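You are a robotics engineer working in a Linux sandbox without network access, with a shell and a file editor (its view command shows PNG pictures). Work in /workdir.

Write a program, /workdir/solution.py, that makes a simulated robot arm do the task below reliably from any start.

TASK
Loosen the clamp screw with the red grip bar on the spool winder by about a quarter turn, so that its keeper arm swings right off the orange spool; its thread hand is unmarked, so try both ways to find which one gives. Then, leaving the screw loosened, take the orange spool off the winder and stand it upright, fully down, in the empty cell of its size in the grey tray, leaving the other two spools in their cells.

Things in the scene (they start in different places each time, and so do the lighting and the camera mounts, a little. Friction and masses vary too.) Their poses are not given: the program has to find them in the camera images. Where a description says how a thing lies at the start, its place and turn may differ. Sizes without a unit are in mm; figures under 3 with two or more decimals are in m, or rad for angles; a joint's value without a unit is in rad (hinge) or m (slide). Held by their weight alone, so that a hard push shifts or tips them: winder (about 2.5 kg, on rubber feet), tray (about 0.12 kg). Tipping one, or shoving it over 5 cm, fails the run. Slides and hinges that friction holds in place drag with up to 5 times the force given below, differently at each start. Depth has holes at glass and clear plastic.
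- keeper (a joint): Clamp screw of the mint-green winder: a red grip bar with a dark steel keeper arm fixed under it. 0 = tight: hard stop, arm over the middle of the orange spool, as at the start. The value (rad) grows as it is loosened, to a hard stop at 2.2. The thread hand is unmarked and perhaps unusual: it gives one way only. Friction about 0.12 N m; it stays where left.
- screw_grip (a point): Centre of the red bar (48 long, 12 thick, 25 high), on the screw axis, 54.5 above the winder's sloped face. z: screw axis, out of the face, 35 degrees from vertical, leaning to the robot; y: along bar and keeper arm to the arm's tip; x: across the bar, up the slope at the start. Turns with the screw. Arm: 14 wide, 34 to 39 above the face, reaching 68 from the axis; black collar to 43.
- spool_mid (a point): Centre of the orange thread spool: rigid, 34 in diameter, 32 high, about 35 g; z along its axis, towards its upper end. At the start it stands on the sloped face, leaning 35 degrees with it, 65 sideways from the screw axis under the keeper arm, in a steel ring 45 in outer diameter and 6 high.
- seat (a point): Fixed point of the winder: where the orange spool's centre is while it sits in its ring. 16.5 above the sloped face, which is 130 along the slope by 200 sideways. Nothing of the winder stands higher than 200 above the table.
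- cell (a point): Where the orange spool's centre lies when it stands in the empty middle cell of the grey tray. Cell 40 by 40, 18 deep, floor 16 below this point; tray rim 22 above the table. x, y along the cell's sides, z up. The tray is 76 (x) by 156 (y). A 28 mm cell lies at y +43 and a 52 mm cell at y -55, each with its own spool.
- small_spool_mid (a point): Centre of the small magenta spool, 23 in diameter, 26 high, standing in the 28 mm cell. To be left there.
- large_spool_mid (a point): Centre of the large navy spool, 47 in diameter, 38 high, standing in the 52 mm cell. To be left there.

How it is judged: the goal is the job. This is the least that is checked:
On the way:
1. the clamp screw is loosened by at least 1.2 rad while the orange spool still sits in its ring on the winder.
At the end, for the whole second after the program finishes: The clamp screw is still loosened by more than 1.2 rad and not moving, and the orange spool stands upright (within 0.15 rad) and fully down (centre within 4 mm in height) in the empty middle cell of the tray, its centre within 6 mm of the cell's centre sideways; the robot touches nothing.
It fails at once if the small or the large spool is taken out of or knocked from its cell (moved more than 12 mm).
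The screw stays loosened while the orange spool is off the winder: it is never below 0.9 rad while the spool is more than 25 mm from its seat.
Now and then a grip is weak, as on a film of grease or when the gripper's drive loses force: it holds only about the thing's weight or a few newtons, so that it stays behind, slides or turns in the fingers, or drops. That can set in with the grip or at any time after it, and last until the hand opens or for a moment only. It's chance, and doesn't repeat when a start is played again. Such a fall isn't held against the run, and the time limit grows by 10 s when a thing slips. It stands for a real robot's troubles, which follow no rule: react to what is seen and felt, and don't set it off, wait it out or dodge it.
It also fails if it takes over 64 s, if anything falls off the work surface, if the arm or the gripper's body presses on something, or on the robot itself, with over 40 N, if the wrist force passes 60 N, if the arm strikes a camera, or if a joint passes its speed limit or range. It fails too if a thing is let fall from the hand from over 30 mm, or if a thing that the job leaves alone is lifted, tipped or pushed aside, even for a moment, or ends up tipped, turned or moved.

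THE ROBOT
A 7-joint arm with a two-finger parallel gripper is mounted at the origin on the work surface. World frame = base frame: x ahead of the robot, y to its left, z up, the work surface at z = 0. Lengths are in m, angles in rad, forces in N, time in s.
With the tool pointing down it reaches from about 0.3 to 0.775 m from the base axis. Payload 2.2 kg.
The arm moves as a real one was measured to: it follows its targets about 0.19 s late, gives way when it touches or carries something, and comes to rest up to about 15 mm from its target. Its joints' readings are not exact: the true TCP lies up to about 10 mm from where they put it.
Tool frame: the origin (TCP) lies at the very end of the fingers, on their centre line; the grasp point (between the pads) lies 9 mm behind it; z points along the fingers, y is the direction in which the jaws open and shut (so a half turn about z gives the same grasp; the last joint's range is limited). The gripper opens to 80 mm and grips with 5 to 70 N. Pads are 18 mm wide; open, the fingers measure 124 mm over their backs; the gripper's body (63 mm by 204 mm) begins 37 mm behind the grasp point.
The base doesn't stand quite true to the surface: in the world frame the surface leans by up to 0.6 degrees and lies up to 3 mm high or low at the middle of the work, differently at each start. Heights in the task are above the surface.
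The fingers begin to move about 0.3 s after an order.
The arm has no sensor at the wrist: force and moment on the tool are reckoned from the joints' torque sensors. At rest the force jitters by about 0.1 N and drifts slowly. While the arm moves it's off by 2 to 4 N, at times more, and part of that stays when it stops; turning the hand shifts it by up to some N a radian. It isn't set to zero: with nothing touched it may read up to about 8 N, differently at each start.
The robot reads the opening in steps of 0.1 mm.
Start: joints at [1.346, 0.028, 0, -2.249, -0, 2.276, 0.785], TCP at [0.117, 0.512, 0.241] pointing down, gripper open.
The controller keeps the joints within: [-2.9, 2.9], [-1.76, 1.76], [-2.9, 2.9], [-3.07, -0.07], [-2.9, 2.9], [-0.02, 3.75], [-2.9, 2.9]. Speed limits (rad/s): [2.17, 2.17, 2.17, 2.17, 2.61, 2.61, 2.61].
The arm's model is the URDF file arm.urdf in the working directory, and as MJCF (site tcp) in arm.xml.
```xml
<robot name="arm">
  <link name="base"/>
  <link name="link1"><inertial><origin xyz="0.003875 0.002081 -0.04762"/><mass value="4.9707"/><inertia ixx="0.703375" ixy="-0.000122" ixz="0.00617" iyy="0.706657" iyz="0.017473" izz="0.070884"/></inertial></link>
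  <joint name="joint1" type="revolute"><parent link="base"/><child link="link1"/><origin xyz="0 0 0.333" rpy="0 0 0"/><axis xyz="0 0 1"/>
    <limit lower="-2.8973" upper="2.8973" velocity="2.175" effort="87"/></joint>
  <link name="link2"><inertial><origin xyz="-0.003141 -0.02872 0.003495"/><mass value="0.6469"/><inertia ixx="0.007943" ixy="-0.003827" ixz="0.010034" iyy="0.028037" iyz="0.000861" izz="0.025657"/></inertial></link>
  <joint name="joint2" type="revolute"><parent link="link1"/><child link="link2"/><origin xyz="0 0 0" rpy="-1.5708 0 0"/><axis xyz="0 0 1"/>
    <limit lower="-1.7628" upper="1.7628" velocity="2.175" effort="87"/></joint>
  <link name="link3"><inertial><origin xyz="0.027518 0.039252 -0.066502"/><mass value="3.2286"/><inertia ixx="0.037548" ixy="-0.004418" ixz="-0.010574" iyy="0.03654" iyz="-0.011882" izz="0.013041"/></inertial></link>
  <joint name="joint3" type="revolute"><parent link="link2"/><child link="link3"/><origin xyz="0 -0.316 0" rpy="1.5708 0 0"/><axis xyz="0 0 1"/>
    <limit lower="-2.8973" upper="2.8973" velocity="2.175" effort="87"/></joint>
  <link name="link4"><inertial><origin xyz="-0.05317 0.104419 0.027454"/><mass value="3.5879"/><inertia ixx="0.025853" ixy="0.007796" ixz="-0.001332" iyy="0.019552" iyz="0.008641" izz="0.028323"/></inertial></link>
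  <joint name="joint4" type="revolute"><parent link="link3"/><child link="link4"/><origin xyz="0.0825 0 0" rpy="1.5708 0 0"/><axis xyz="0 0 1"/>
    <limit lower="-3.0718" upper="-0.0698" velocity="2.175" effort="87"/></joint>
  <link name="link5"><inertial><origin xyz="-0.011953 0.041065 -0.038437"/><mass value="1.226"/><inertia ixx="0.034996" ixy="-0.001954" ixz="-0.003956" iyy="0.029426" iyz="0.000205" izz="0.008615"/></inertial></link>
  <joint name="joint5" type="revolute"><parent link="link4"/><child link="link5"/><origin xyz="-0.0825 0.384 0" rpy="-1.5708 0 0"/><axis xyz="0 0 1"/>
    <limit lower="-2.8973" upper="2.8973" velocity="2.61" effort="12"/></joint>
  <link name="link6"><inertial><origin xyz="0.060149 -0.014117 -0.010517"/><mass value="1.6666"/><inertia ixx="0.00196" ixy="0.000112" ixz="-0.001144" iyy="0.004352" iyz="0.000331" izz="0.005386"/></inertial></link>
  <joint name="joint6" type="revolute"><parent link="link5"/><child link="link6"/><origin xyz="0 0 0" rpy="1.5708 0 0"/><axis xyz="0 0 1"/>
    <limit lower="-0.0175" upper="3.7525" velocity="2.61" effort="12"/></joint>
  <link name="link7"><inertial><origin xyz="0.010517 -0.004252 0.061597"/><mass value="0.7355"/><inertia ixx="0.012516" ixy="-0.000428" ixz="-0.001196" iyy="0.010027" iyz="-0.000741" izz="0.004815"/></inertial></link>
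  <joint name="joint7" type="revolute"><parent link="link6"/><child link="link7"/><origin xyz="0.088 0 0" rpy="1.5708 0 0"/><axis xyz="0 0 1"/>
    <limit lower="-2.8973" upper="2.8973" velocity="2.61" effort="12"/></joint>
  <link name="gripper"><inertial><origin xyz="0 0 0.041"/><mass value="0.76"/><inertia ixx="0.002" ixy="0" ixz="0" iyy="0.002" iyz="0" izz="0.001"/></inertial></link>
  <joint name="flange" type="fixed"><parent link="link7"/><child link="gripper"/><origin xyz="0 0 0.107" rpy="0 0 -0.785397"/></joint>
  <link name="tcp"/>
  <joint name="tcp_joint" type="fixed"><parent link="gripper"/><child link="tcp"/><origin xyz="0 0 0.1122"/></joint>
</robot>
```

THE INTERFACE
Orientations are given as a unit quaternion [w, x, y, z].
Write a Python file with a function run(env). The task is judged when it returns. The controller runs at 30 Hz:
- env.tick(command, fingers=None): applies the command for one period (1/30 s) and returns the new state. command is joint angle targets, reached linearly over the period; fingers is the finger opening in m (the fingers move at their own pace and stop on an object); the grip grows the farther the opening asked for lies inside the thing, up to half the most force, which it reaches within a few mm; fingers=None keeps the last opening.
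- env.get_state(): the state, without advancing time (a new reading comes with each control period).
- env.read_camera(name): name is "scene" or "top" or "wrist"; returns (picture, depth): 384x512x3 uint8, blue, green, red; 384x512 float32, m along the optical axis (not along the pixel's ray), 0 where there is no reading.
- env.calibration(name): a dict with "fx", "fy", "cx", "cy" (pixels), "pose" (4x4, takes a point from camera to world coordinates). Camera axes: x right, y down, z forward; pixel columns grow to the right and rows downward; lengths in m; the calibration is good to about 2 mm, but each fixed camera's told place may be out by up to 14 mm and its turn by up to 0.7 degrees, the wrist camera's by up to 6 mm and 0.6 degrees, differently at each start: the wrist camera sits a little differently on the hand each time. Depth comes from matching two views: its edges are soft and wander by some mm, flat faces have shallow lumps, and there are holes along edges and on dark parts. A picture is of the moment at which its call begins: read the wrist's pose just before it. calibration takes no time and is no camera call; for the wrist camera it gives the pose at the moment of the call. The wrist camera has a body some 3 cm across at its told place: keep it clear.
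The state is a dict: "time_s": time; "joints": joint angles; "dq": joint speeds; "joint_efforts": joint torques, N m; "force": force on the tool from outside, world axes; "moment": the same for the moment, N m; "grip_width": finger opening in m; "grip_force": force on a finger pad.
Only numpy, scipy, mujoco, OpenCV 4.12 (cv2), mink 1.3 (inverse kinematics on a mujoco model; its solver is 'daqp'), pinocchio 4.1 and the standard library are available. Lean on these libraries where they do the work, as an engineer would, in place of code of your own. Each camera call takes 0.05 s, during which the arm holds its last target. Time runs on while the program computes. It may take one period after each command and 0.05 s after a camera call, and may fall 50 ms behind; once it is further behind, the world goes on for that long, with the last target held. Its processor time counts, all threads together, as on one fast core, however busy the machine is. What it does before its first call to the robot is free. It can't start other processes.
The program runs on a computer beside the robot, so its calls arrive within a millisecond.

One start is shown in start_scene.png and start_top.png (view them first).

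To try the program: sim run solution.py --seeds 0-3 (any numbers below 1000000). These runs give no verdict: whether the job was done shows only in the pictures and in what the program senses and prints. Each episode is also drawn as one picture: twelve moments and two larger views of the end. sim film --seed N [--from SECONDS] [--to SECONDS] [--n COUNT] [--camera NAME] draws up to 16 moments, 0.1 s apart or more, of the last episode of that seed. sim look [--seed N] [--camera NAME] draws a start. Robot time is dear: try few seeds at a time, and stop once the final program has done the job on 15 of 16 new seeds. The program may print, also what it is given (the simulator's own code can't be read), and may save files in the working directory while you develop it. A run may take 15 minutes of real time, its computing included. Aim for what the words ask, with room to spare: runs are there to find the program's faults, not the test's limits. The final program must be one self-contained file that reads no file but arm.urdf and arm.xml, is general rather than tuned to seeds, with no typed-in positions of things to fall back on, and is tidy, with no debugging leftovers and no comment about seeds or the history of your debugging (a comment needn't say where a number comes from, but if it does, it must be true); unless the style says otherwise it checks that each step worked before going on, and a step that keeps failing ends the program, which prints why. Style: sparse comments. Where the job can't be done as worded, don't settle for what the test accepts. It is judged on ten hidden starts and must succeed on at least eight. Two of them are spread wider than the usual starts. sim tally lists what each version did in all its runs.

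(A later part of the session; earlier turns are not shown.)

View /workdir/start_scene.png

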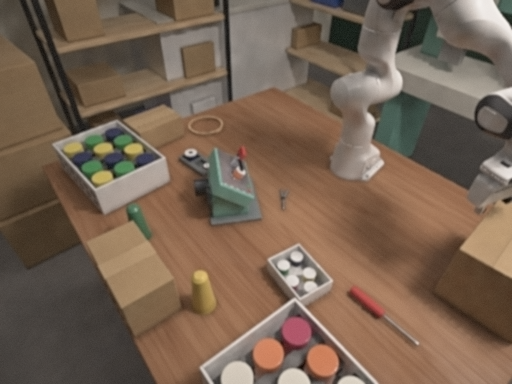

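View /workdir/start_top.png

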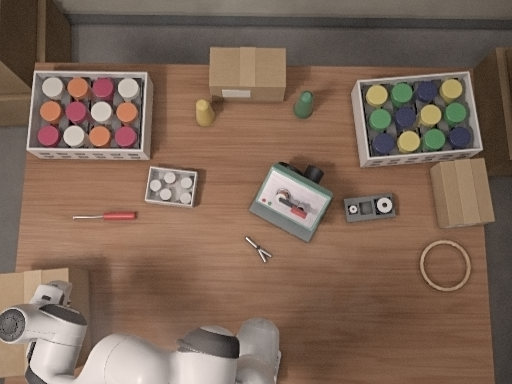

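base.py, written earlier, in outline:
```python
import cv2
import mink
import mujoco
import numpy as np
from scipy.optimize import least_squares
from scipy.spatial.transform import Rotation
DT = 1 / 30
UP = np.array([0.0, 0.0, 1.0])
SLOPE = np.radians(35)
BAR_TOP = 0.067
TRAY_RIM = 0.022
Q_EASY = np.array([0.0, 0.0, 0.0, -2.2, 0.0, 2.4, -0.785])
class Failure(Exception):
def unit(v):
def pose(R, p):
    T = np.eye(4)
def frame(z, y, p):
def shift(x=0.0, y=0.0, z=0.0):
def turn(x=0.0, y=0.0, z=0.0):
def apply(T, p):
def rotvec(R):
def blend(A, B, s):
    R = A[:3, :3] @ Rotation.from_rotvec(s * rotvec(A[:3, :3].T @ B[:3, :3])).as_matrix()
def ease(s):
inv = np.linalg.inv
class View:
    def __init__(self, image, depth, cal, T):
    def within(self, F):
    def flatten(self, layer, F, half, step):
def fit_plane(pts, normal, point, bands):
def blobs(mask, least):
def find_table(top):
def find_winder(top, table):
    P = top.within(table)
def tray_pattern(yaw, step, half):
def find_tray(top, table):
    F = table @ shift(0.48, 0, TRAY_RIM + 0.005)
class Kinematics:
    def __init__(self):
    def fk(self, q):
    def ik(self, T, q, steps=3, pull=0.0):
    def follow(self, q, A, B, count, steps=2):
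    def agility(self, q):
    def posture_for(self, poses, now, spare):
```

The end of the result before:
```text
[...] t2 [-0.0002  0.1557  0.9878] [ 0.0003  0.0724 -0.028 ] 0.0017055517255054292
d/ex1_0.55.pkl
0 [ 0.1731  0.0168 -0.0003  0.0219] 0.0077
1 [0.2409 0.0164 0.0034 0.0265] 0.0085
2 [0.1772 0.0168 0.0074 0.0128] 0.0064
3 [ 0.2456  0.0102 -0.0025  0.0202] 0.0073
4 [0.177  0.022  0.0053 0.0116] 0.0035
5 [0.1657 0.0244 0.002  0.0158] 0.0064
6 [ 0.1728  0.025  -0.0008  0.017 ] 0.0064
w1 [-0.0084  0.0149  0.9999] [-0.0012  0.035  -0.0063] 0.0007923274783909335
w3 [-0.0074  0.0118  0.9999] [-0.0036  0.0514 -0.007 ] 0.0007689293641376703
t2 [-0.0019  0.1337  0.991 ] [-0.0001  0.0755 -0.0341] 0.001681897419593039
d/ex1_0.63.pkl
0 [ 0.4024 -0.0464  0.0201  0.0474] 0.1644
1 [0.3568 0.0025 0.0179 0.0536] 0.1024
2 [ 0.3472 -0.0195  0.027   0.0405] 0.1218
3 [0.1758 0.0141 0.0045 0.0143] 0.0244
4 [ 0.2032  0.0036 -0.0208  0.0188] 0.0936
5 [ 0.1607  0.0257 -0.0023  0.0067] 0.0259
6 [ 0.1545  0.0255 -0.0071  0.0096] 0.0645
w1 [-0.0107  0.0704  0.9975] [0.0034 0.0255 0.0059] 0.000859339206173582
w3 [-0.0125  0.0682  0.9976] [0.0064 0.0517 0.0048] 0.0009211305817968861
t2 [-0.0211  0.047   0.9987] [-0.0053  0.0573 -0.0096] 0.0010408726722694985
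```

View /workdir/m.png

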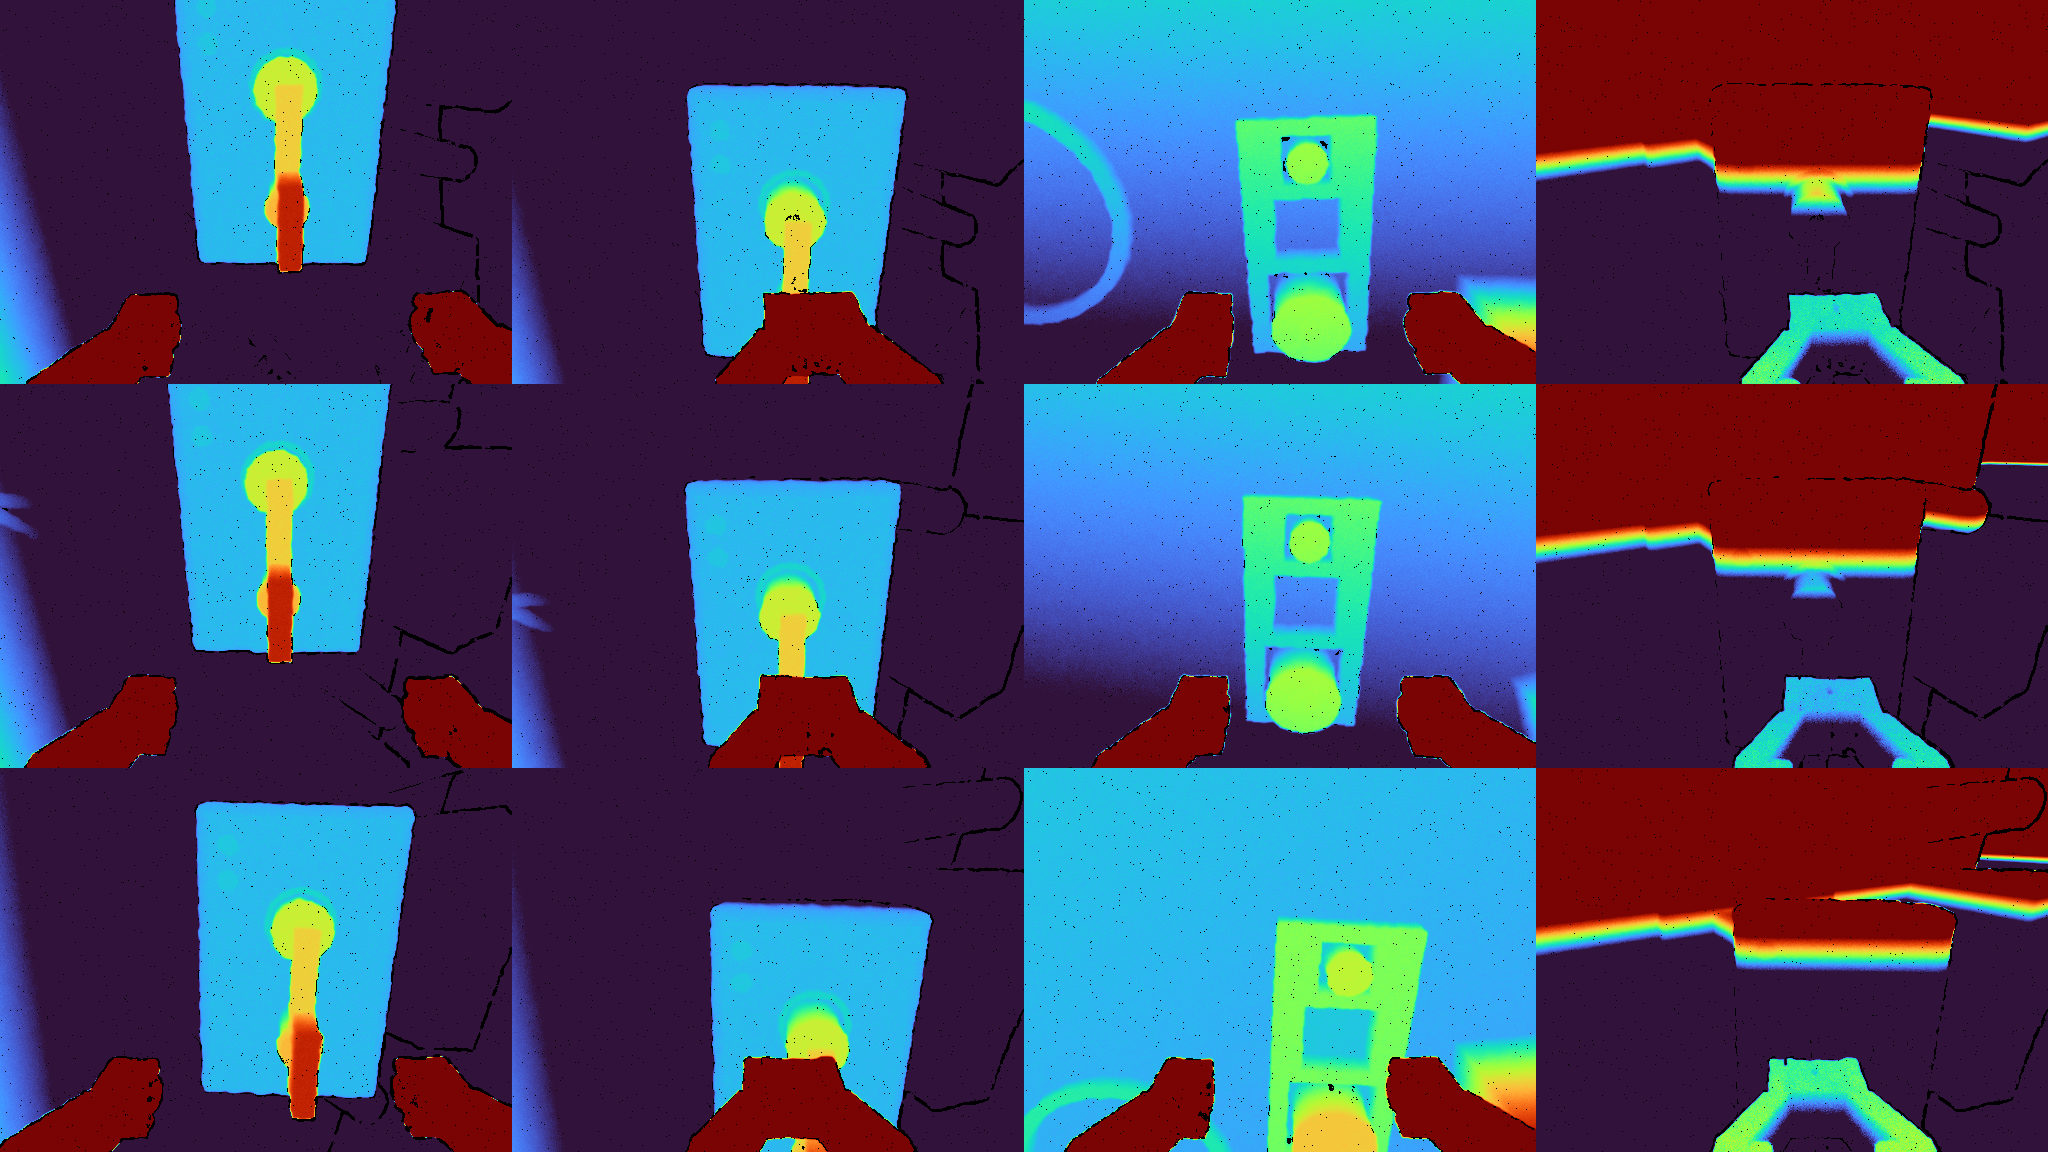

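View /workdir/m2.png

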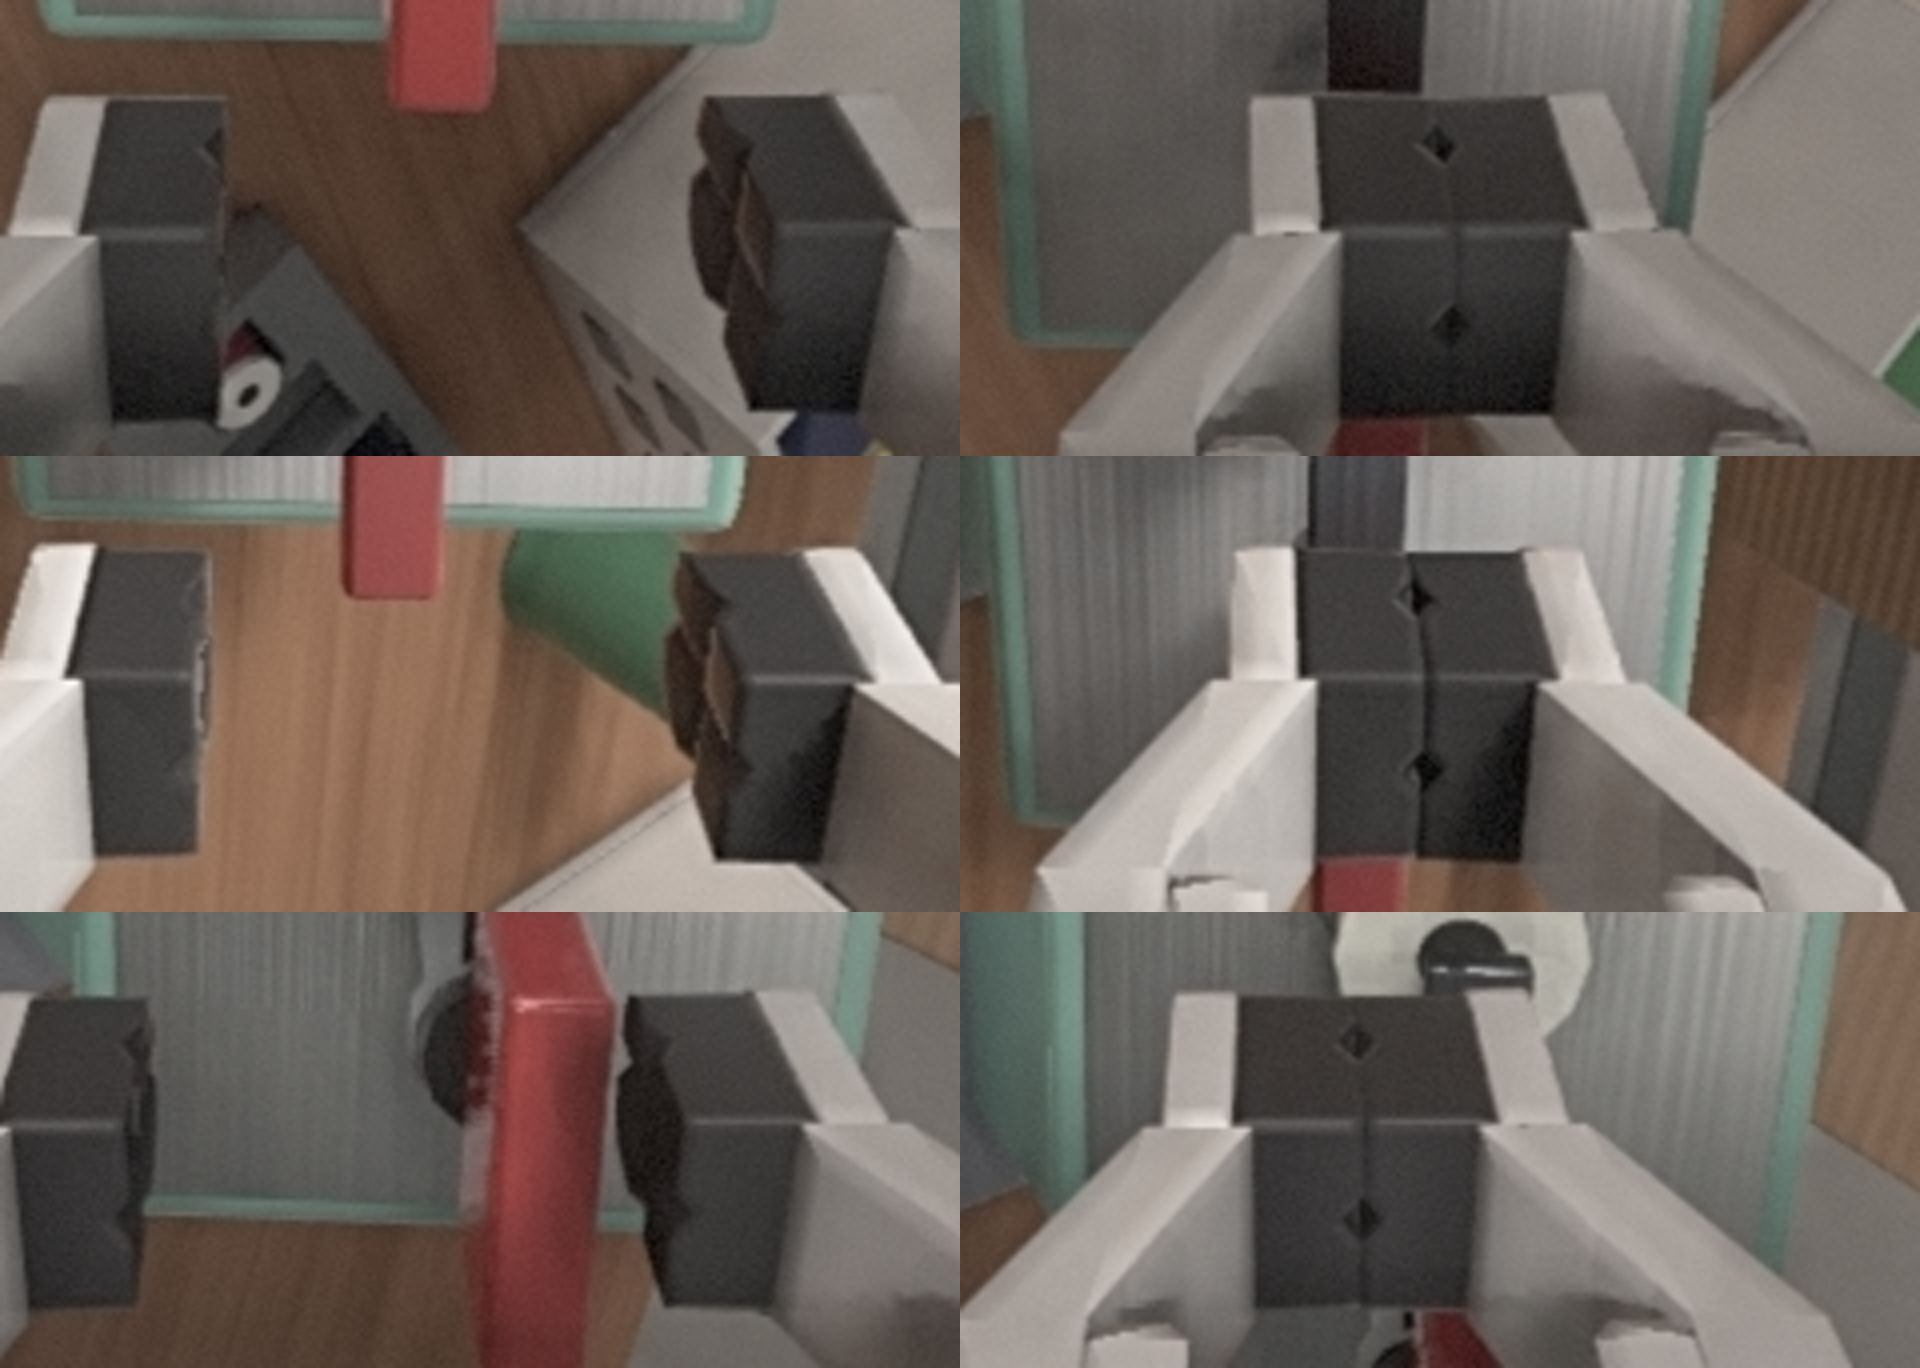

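```bash
cd /workdir; cat > armsim.py <<'E'
import mujoco,numpy as np
class Sim:
    def __init__(s,p,q0):
        s.m=mujoco.MjModel.from_xml_path('arm.xml');s.m.opt.timestep=1/300;s.m.opt.gravity[:]=0;s.d=mujoco.MjData(s.m);s.d.qpos[:]=q0
        s.p=p;s.m.dof_frictionloss[:]=abs(p[:7]);s.m.dof_solimp[:,:2]=.999;s.m.dof_solref[:,0]=.007;s.b=p[7:14]
        s.Kq=np.array([40,30,50,25,35,25,10.]);s.Dq=np.array([4,6,5,5,3,2,1.])*p[14:21]
        s.Kx=np.repeat([400*p[21],15*p[22]],3);s.Dx=np.repeat([37*p[23],2*p[24]],3);s.delay=abs(p[25])
        s.m.opt.integrator=3;s.m.dof_damping[:]=s.Dq
        s.t=[-1,0];s.c=[q0,q0];s.J=np.zeros((6,7));mujoco.mj_forward(s.m,s.d)
    def tick(s,c,n=10):
        s.t.append(s.t[-1]+n/300);s.c.append(np.array(c));T=np.array(s.t[-8:]);C=np.array(s.c[-8:]);d=s.d
        mujoco.mj_jacSite(s.m,d,s.J[:3],s.J[3:],0);J=s.J.copy();J[:3]+=np.cross(J[3:].T,-.1122*d.site_xmat[0].reshape(3,3)[:,2]).T
        K=np.diag(s.Kq)+J.T@(s.Kx[:,None]*J);D=J.T@(s.Dx[:,None]*J)
        tt=s.t[-2]+np.arange(1,n+1)/300-s.delay;cc=np.array([np.interp(tt,T,C[:,j]) for j in range(7)]).T
        for c in cc:
            d.qfrc_applied[:]=K@(c-d.qpos)-D@d.qvel+s.b;mujoco.mj_step(s.m,d)
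        return d.qpos.copy(),d.qvel.copy()
if __name__=='__main__':
    import pickle,sys
    from scipy.optimize import least_squares
    np.set_printoptions(precision=3,suppress=True,linewidth=170)
    log=pickle.load(open(f'd/ex1_{sys.argv[1]}.pkl','rb'))[0]
    c=np.array([l[0] for l in log]);q=np.array([l[1]['joints'] for l in log]);t=np.array([l[1]['time_s'] for l in log])
    def res(p):
        s=Sim(p,q[0]);o=[]
        for i in range(1,len(c)):
            n=round((t[i]-t[i-1])*300)-10
            if n>0:s.tick(c[i-1],n)
            o.append(s.tick(c[i])[0]-q[i])
        return np.r_[np.ravel(o),(p-p0)*.002]
    p0=np.r_[1,1,1,1,.7,.6,.5,np.zeros(7)+.01,np.ones(11),.03]
    r=least_squares(res,p0,diff_step=None,jac=lambda p:np.array([(res(p+e*h)-r0)/h for r0 in [res(p)] for e,h in zip(np.eye(26),[.03]*25+[.003])]).T,max_nfev=14)
    print(r.x,r.fun.std());np.save(f'd/p{sys.argv[1]}.npy',r.x)
E
export OMP_NUM_THREADS=1; python armsim.py 0.54 & python armsim.py 0.55; wait
cat > t8.py <<'E'
from base import *
import pickle,glob
np.set_printoptions(precision=2,suppress=True,linewidth=170)
k=Kinematics()
def tips(v,width):
    P=v.points
    near=v.valid&(np.abs(P[...,0]-.009)<.012)&(np.abs(P[...,2]+.009)<.018)
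    off=np.zeros(3)
    for _ in range(3):
        Q=P-off
        side=np.abs(Q[...,1])-width/2
        face=near&(side>.002)&(side<.011)&(Q[...,2]>-.013)&(Q[...,2]<-.004)&(Q[...,0]>-.002)
        off[0]=np.median(P[face][:,0])-.009
        F=frame(np.array([1.,0,0]),[0,1,0],off+[.009,0,-.005])
        half,step=(.016,.07),.00025
        x=cv2.medianBlur(np.where(v.valid,P[...,0],off[0]+.009).astype('f4'),5)
        solid=v.flatten((np.abs(x-off[0]-.009)<.004).astype('f4'),F,half,step)>.5
        zz=F[2,3]-(np.arange(solid.shape[1])*step-half[0]);yy=F[1,3]+np.arange(solid.shape[0])*step-half[1]
        rows=(np.abs(np.abs(yy-off[1])-width/2-.007)<.003)
        off[2]=np.median([zz[r].max() for r in solid[rows] if r.any()])
        cols=(zz<off[2]-.003)&(zz>off[2]-.014)
        e=np.median([[yy[c].min(),yy[c].max()] for c in solid.T[cols] if c.any()],0);off[1]=e.mean()
    return off*1e3,(e[1]-e[0]-width)*1e3
for f in sorted(glob.glob('d/ex1*')):
    log,shots,W,C,tb=pickle.load(open(f,'rb'))
    for n in('w1','w2','w3','t1','t2'):
        im,d,cal,s=shots[n];v=View(im,d,cal,inv(k.fk(s['joints']))@cal['pose']);print(n,tips(v,s['grip_width']))
E
python t8.py
```

```text
[ 0.834  0.489  0.858  0.62   0.768  0.782  0.307  0.278  0.005 -0.515 -0.43  -0.044 -0.047  0.066  1.386  1.21   1.322  1.097  1.324  1.139  1.354  0.72   0.913  0.642
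  0.781  0.067] 0.0017949064444335912
[ 0.887  0.64   0.801  0.596  0.803  0.792  0.297  0.273 -0.022 -0.535 -0.384 -0.067 -0.081  0.056  1.328  1.156  1.372  1.084  1.309  1.157  1.331  0.626  0.872  0.564
  0.919  0.065] 0.001695797318654723
w1 (array([-2.31,  2.87, -3.25]), np.float64(29.721999999999984))
w2 (array([ -6.55,   5.94, -13.63]), np.float64(49.73600000000001))
w3 (array([-2.28, 20.06, -3.25]), np.float64(63.40700000000002))
t1 (array([-2.31,  2.75, -3.75]), np.float64(28.478999999999996))
t2 (array([-2.3 ,  2.87, -3.37]), np.float64(27.97900000000001))
w1 (array([-4.11,  0.87, -0.5 ]), np.float64(29.596999999999998))
w2 (array([-4.03,  0.69, -1.25]), np.float64(28.98599999999999))
w3 (array([-5.68, 19.31, -3.37]), np.float64(65.907))
t1 (array([-4.06,  0.44, -1.  ]), np.float64(28.854))
t2 (array([-4.08,  0.56, -1.  ]), np.float64(27.978999999999996))
w1 (array([-1.  , -3.75, -3.25]), np.float64(27.971999999999998))
w2 (array([-1.09, -3.5 , -3.25]), np.float64(29.236000000000004))
w3 (array([-1.11, -3.63, -3.75]), np.float64(28.03200000000001))
t1 (array([-1.05, -3.88, -3.5 ]), np.float64(27.47900000000001))
t2 (array([-1.07, -3.63, -3.75]), np.float64(27.728999999999996))
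```

```bash
cd /workdir; cat > t9.py <<'E'
from base import *
from armsim import Sim
import itertools
np.set_printoptions(precision=2,suppress=True,linewidth=170)
k=Kinematics();p=np.load('d/p0.55.npy')
Kq=np.array([40,30,50,25,35,25,10.]);Kx=np.repeat([270,13.],3);F=np.array([.86,.56,.83,.6,.78,.78,.3])
def trial(kp,ki,ff,e0,mode,fs,seed):
    rng=np.random.default_rng(seed);pp=p.copy();pp[:7]*=fs*rng.uniform(.85,1.15,7)
    q=np.array([[1.3,-.73,-1.4,-2.62,-1.64,2.65,.3],[1.33,-.6,-1.75,-2.19,-.74,2.17,-.48],[-.4,.3,0,-2.3,0,2.6,-1]][seed%3]);s=Sim(pp,q);qm=q.copy();hist=[q]*8;I=np.zeros(7);out=[];lat=[]
    for mv,dur in (([.01,.015,.03],.7),([.002,-.002,.03],.8),([-.003,.002,0],.3),([0,0,.025],1.),([0,0,-.05],.7),([.05,0,0],.7),([0,0,.05],1.2)):
        A=k.fk(q);path=k.follow(q,A,A@shift(*mv),10);n=int(dur*30)
        for i in range(1,n+10):
            u=ease(min(i/n,1))*10;r=np.array([np.interp(u,np.arange(11),path[:,j]) for j in range(7)])
            hist.append(r);v=(r-hist[-2])*30
            e=hist[-5]-qm
            push=np.clip((hist[-2]-qm)/e0,-1,1)
            I+=ki*np.clip(e,-.01,.01)/30
            if mode:
                k.config.update(qm);J=k.config.get_frame_jacobian('tcp','site');K=np.diag(Kq)+J.T@(Kx[:,None]*J);comp=np.linalg.solve(K,ff*F*push)
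            else: comp=ff*np.array([.014,.014,.016,.011,.019,.022,.02])*push
            qm,_=s.tick(r+.08*v+kp*e+I+comp)
            d=inv(k.fk(hist[-4]))@k.fk(qm);lat.append(np.hypot(*d[:2,3]))
        q=r;d=inv(k.fk(q))@k.fk(qm);out.append([np.linalg.norm(d[:3,3])*1e3,np.linalg.norm(rotvec(d[:3,:3]))*57])
    return [*np.mean(out[1:],0),np.max(out[1:],0)[0],np.max(lat[40:])*1e3]
R=[]
for a in itertools.product((0,.5,1),(1.5,3),(.6,.9),(.002,.005),(0,1)):
    r=np.array([trial(*a,fs,s) for s,fs in enumerate((1,.8,1.2))]).mean(0);R.append((r[0]+r[3]/3,a,r))
for r in sorted(R,key=lambda x:x[0])[:16]:print(r[1],r[2])
print(trial(0,0,0,1,0,1,0))
E
python t9.py
```

```text
(1, 1.5, 0.6, 0.002, 1) [1.39 0.25 2.91 8.21]
(0.5, 1.5, 0.9, 0.005, 1) [1.27 0.25 2.47 8.6 ]
(0.5, 1.5, 0.6, 0.005, 0) [1.43 0.27 2.52 8.16]
(0.5, 1.5, 0.6, 0.002, 1) [1.46 0.28 2.53 8.24]
(0.5, 1.5, 0.9, 0.002, 1) [1.52 0.25 2.56 8.45]
(1, 1.5, 0.6, 0.005, 1) [1.56 0.27 3.09 8.32]
(0.5, 1.5, 0.6, 0.005, 1) [1.62 0.32 2.78 8.34]
(1, 1.5, 0.9, 0.005, 1) [1.91 0.22 5.5  8.22]
(0, 1.5, 0.6, 0.005, 0) [1.65 0.32 3.22 9.26]
(0.5, 3, 0.9, 0.005, 1) [1.63 0.28 3.51 9.46]
(0.5, 1.5, 0.6, 0.002, 0) [2.   0.3  3.29 8.55]
(0, 1.5, 0.6, 0.002, 0) [1.91 0.33 3.38 8.84]
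(0.5, 3, 0.6, 0.005, 1) [1.88 0.33 3.11 8.94]
(0.5, 3, 0.6, 0.002, 1) [1.87 0.32 3.15 8.99]
(1, 3, 0.6, 0.002, 1) [1.96 0.27 4.83 9.18]
(1, 1.5, 0.9, 0.002, 1) [2.28 0.23 5.7  8.49]
[np.float64(5.181654507062815), np.float64(1.096055608748412), np.float64(5.9072008009538965), np.float64(8.858096000691173)]
```

```bash
cd /workdir; python - <<'E'
s=open('t9.py').read()
s=s.replace("def trial(kp,ki,ff,e0,mode,fs,seed):","def trial(kp,ki,ff,e0,kv,pr,lead,ic,fs,seed):\n    mode=1;dq=np.zeros(7)")
s=s.replace("e=hist[-5]-qm","e=r-pr*0*v-(qm+pr*dq)-(.1-pr)*v").replace("np.clip((hist[-2]-qm)/e0,-1,1)","np.clip((e+lead*v)/e0,-1,1)")
s=s.replace("np.clip(e,-.01,.01)","np.clip(e,-ic,ic)").replace("qm,_=s.tick(r+.08*v+","qm,dq=s.tick(r+kv*v+").replace("hist[-4]))@","hist[-3]))@")
s=s[:s.index("R=[]")]+'''
from multiprocessing import Pool
def ev(a):
    r=np.array([trial(*a,fs,s) for s,fs in enumerate((1,.75,1.25,1.2,1,.8))]).mean(0);return (r[0]+r[2]/2+r[3]/3,a,r)
rng=np.random.default_rng(0)
lo=np.array([0,.5,.4,.001,.06,0.03,0,.002]);hi=np.array([2,6,1.1,.008,.18,.14,.3,.01])
with Pool(4) as P:
    R=P.map(ev,list(rng.uniform(lo,hi,(150,8))))
    for it in range(3):
        R.sort(key=lambda x:x[0]);A=np.array([r[1] for r in R[:12]])
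        R+=P.map(ev,list(np.clip(rng.normal(A.mean(0),A.std(0),(60,8)),lo,hi)))
np.set_printoptions(precision=4)
for r in sorted(R,key=lambda x:x[0])[:12]:print(r[1],r[2])
'''
open('t9.py','w').write(s)
E
OMP_NUM_THREADS=1 python t9.py
```

```text
[1.195  2.1457 0.7716 0.001  0.0979 0.0999 0.1899 0.0043] [0.6967 0.1206 1.201  3.9494]
[1.2215 1.4051 0.7565 0.0024 0.1087 0.0967 0.1668 0.0053] [0.7039 0.1355 1.1958 4.1532]
[1.2683 0.9735 0.6602 0.0014 0.1046 0.1022 0.1718 0.006 ] [0.704  0.1309 1.1931 4.1683]
[1.2811 1.5029 0.7241 0.0015 0.1061 0.0906 0.1944 0.0099] [0.6711 0.1334 1.2439 4.3318]
[1.0937 2.5348 0.8241 0.0011 0.0798 0.0894 0.183  0.0027] [0.6755 0.1117 1.2616 4.3472]
[1.2503 1.8921 0.7043 0.0024 0.1007 0.096  0.1536 0.0053] [0.6931 0.1328 1.2348 4.3379]
[1.2408 2.2507 0.7622 0.0025 0.1112 0.0936 0.1903 0.0042] [0.6912 0.1314 1.2417 4.3901]
[1.3786 0.7452 0.6115 0.001  0.1266 0.0898 0.279  0.0086] [0.7272 0.1404 1.1855 4.5533]
[1.1361 2.1281 0.6694 0.001  0.1106 0.1073 0.1844 0.0066] [0.6928 0.131  1.3754 4.38  ]
[1.1659 1.8032 0.6818 0.0013 0.081  0.1077 0.1027 0.0044] [0.6862 0.1234 1.3445 4.4845]
[1.2873 1.7485 0.8301 0.0036 0.0982 0.0932 0.1754 0.0086] [0.7432 0.14   1.4904 4.1084]
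[1.2018 1.9728 0.8084 0.0033 0.1263 0.1041 0.2026 0.0037] [0.6845 0.1298 1.3334 4.5702]
WARNING: Nan, Inf or huge value in QACC at DOF 0. The simulation is unstable. Time = 3.8600.

WARNING: Nan, Inf or huge value in QACC at DOF 0. The simulation is unstable. Time = 4.3000.

WARNING: Nan, Inf or huge value in QACC at DOF 4. The simulation is unstable. Time = 6.9133.

WARNING: Nan, Inf or huge value in QACC at DOF 2. The simulation is unstable. Time = 5.4333.

WARNING: Nan, Inf or huge value in QACC at DOF 0. The simulation is unstable. Time = 3.4767.

WARNING: Nan, Inf or huge value in QACC at DOF 0. The simulation is unstable. Time = 4.8800.

WARNING: Nan, Inf or huge value in QACC at DOF 0. The simulation is unstable. Time = 5.8567.

WARNING: Nan, Inf or huge value in QACC at DOF 0. The simulation is unstable. Time = 4.1467.

WARNING: Nan, Inf or huge value in QACC at DOF 0. The simulation is unstable. Time = 6.6533.

WARNING: Nan, Inf or huge value in QACC at DOF 0. The simulation is unstable. Time = 7.3267.

WARNING: Nan, Inf or huge value in QACC at DOF 1. The simulation is unstable. Time = 4.5667.

WARNING: Nan, Inf or huge value in QACC at DOF 0. The simulation is unstable. Time = 4.8600.

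WARNING: Nan, Inf or huge value in QACC at DOF 1. The simulation is unstable. Time = 3.1867.

WARNING: Nan, Inf or huge value in QACC at DOF 3. The simulation is unstable. Time = 4.7667.

WARNING: Nan, Inf or huge value in QACC at DOF 0. The simulation is unstable. Time = 6.3667.

WARNING: Nan, Inf or huge value in QACC at DOF 2. The simulation is unstable. Time = 3.0733.
```

```bash
cd /workdir; cat > t10.py <<'E'
from base import *
import pickle,glob
np.set_printoptions(precision=4,suppress=True,linewidth=170)
rows=[]
for f in sorted(glob.glob('d/ex1*')):
    log,shots,W,C,tb=pickle.load(open(f,'rb'))
    im,d,cal,s=shots['t2'];v=View(im,d,cal,cal['pose']);p=v.points[v.valid][::9];p=p[abs(p[:,2])<.03]
    n,pt=fit_plane(p,UP,np.median(p,0),(.008,.004,.002));o=C[:3,3]-n*((C[:3,3]-pt)@n-.022);F=frame(n,C[:3,1],o)
    h=v.within(F)[...,2];h[~v.valid]=.1;print(n,np.median(h[abs(h)<.003]))
    H=v.flatten(h,F,(.07,.12),.0005);I=v.flatten(im,F,(.07,.12),.0005)
    m=(abs(H)<.002).astype('u1');m=cv2.morphologyEx(m,cv2.MORPH_OPEN,np.ones((5,5)));m=cv2.morphologyEx(m,cv2.MORPH_CLOSE,np.ones((5,5)))
    cs,_=cv2.findContours(m,cv2.RETR_LIST,cv2.CHAIN_APPROX_NONE)
    for c in cs:
        if len(c)>150:r=cv2.minAreaRect(c);print(np.array(r[0])/2,np.array(r[1])/2,r[2])
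    cv2.drawContours(I,cs,-1,(0,255,0),1);rows.append(I)
    im=shots['w3'][0];print(im[190,282],im[200,276],im[50,50])
cv2.imwrite('m.png',cv2.resize(np.hstack(rows),None,fx=2,fy=2))
E
python t10.py
```

View /workdir/m.png

```text
[-0.0045  0.0145  0.9999] -3.9755487e-05
[ 67.0372 152.9864] [30.5015 29.6636] 1.6846843957901
[ 68.886  110.6924] [42.5443 41.7948] 2.045408248901367
[69.6663 97.7202] [ 75.3199 156.503 ] 2.6133463382720947
[ 95 111 148] [179 185 190] [ 73  88 116]
[-0.0208  0.0082  0.9997] -8.8563276e-05
[ 66.25 149.5 ] [29.5 31. ] 0.0
[ 65.9647 106.7744] [42.0979 41.6297] 89.09062194824219
[65.7895 94.4893] [155.5363  75.3182] 89.52254486083984
[ 90 108 149] [105 128 180] [ 89 110 141]
[-0.0025  0.0221  0.9998] -0.00022379763
[ 85.75 134.5 ] [29.5 32. ] 0.0
[84.127  92.2499] [41.4859 41.7726] 88.12212371826172
[84.3093 78.4201] [158.8464  75.5787] 88.4570541381836
[128 132 132] [119 122 123] [ 77  91 121]
```

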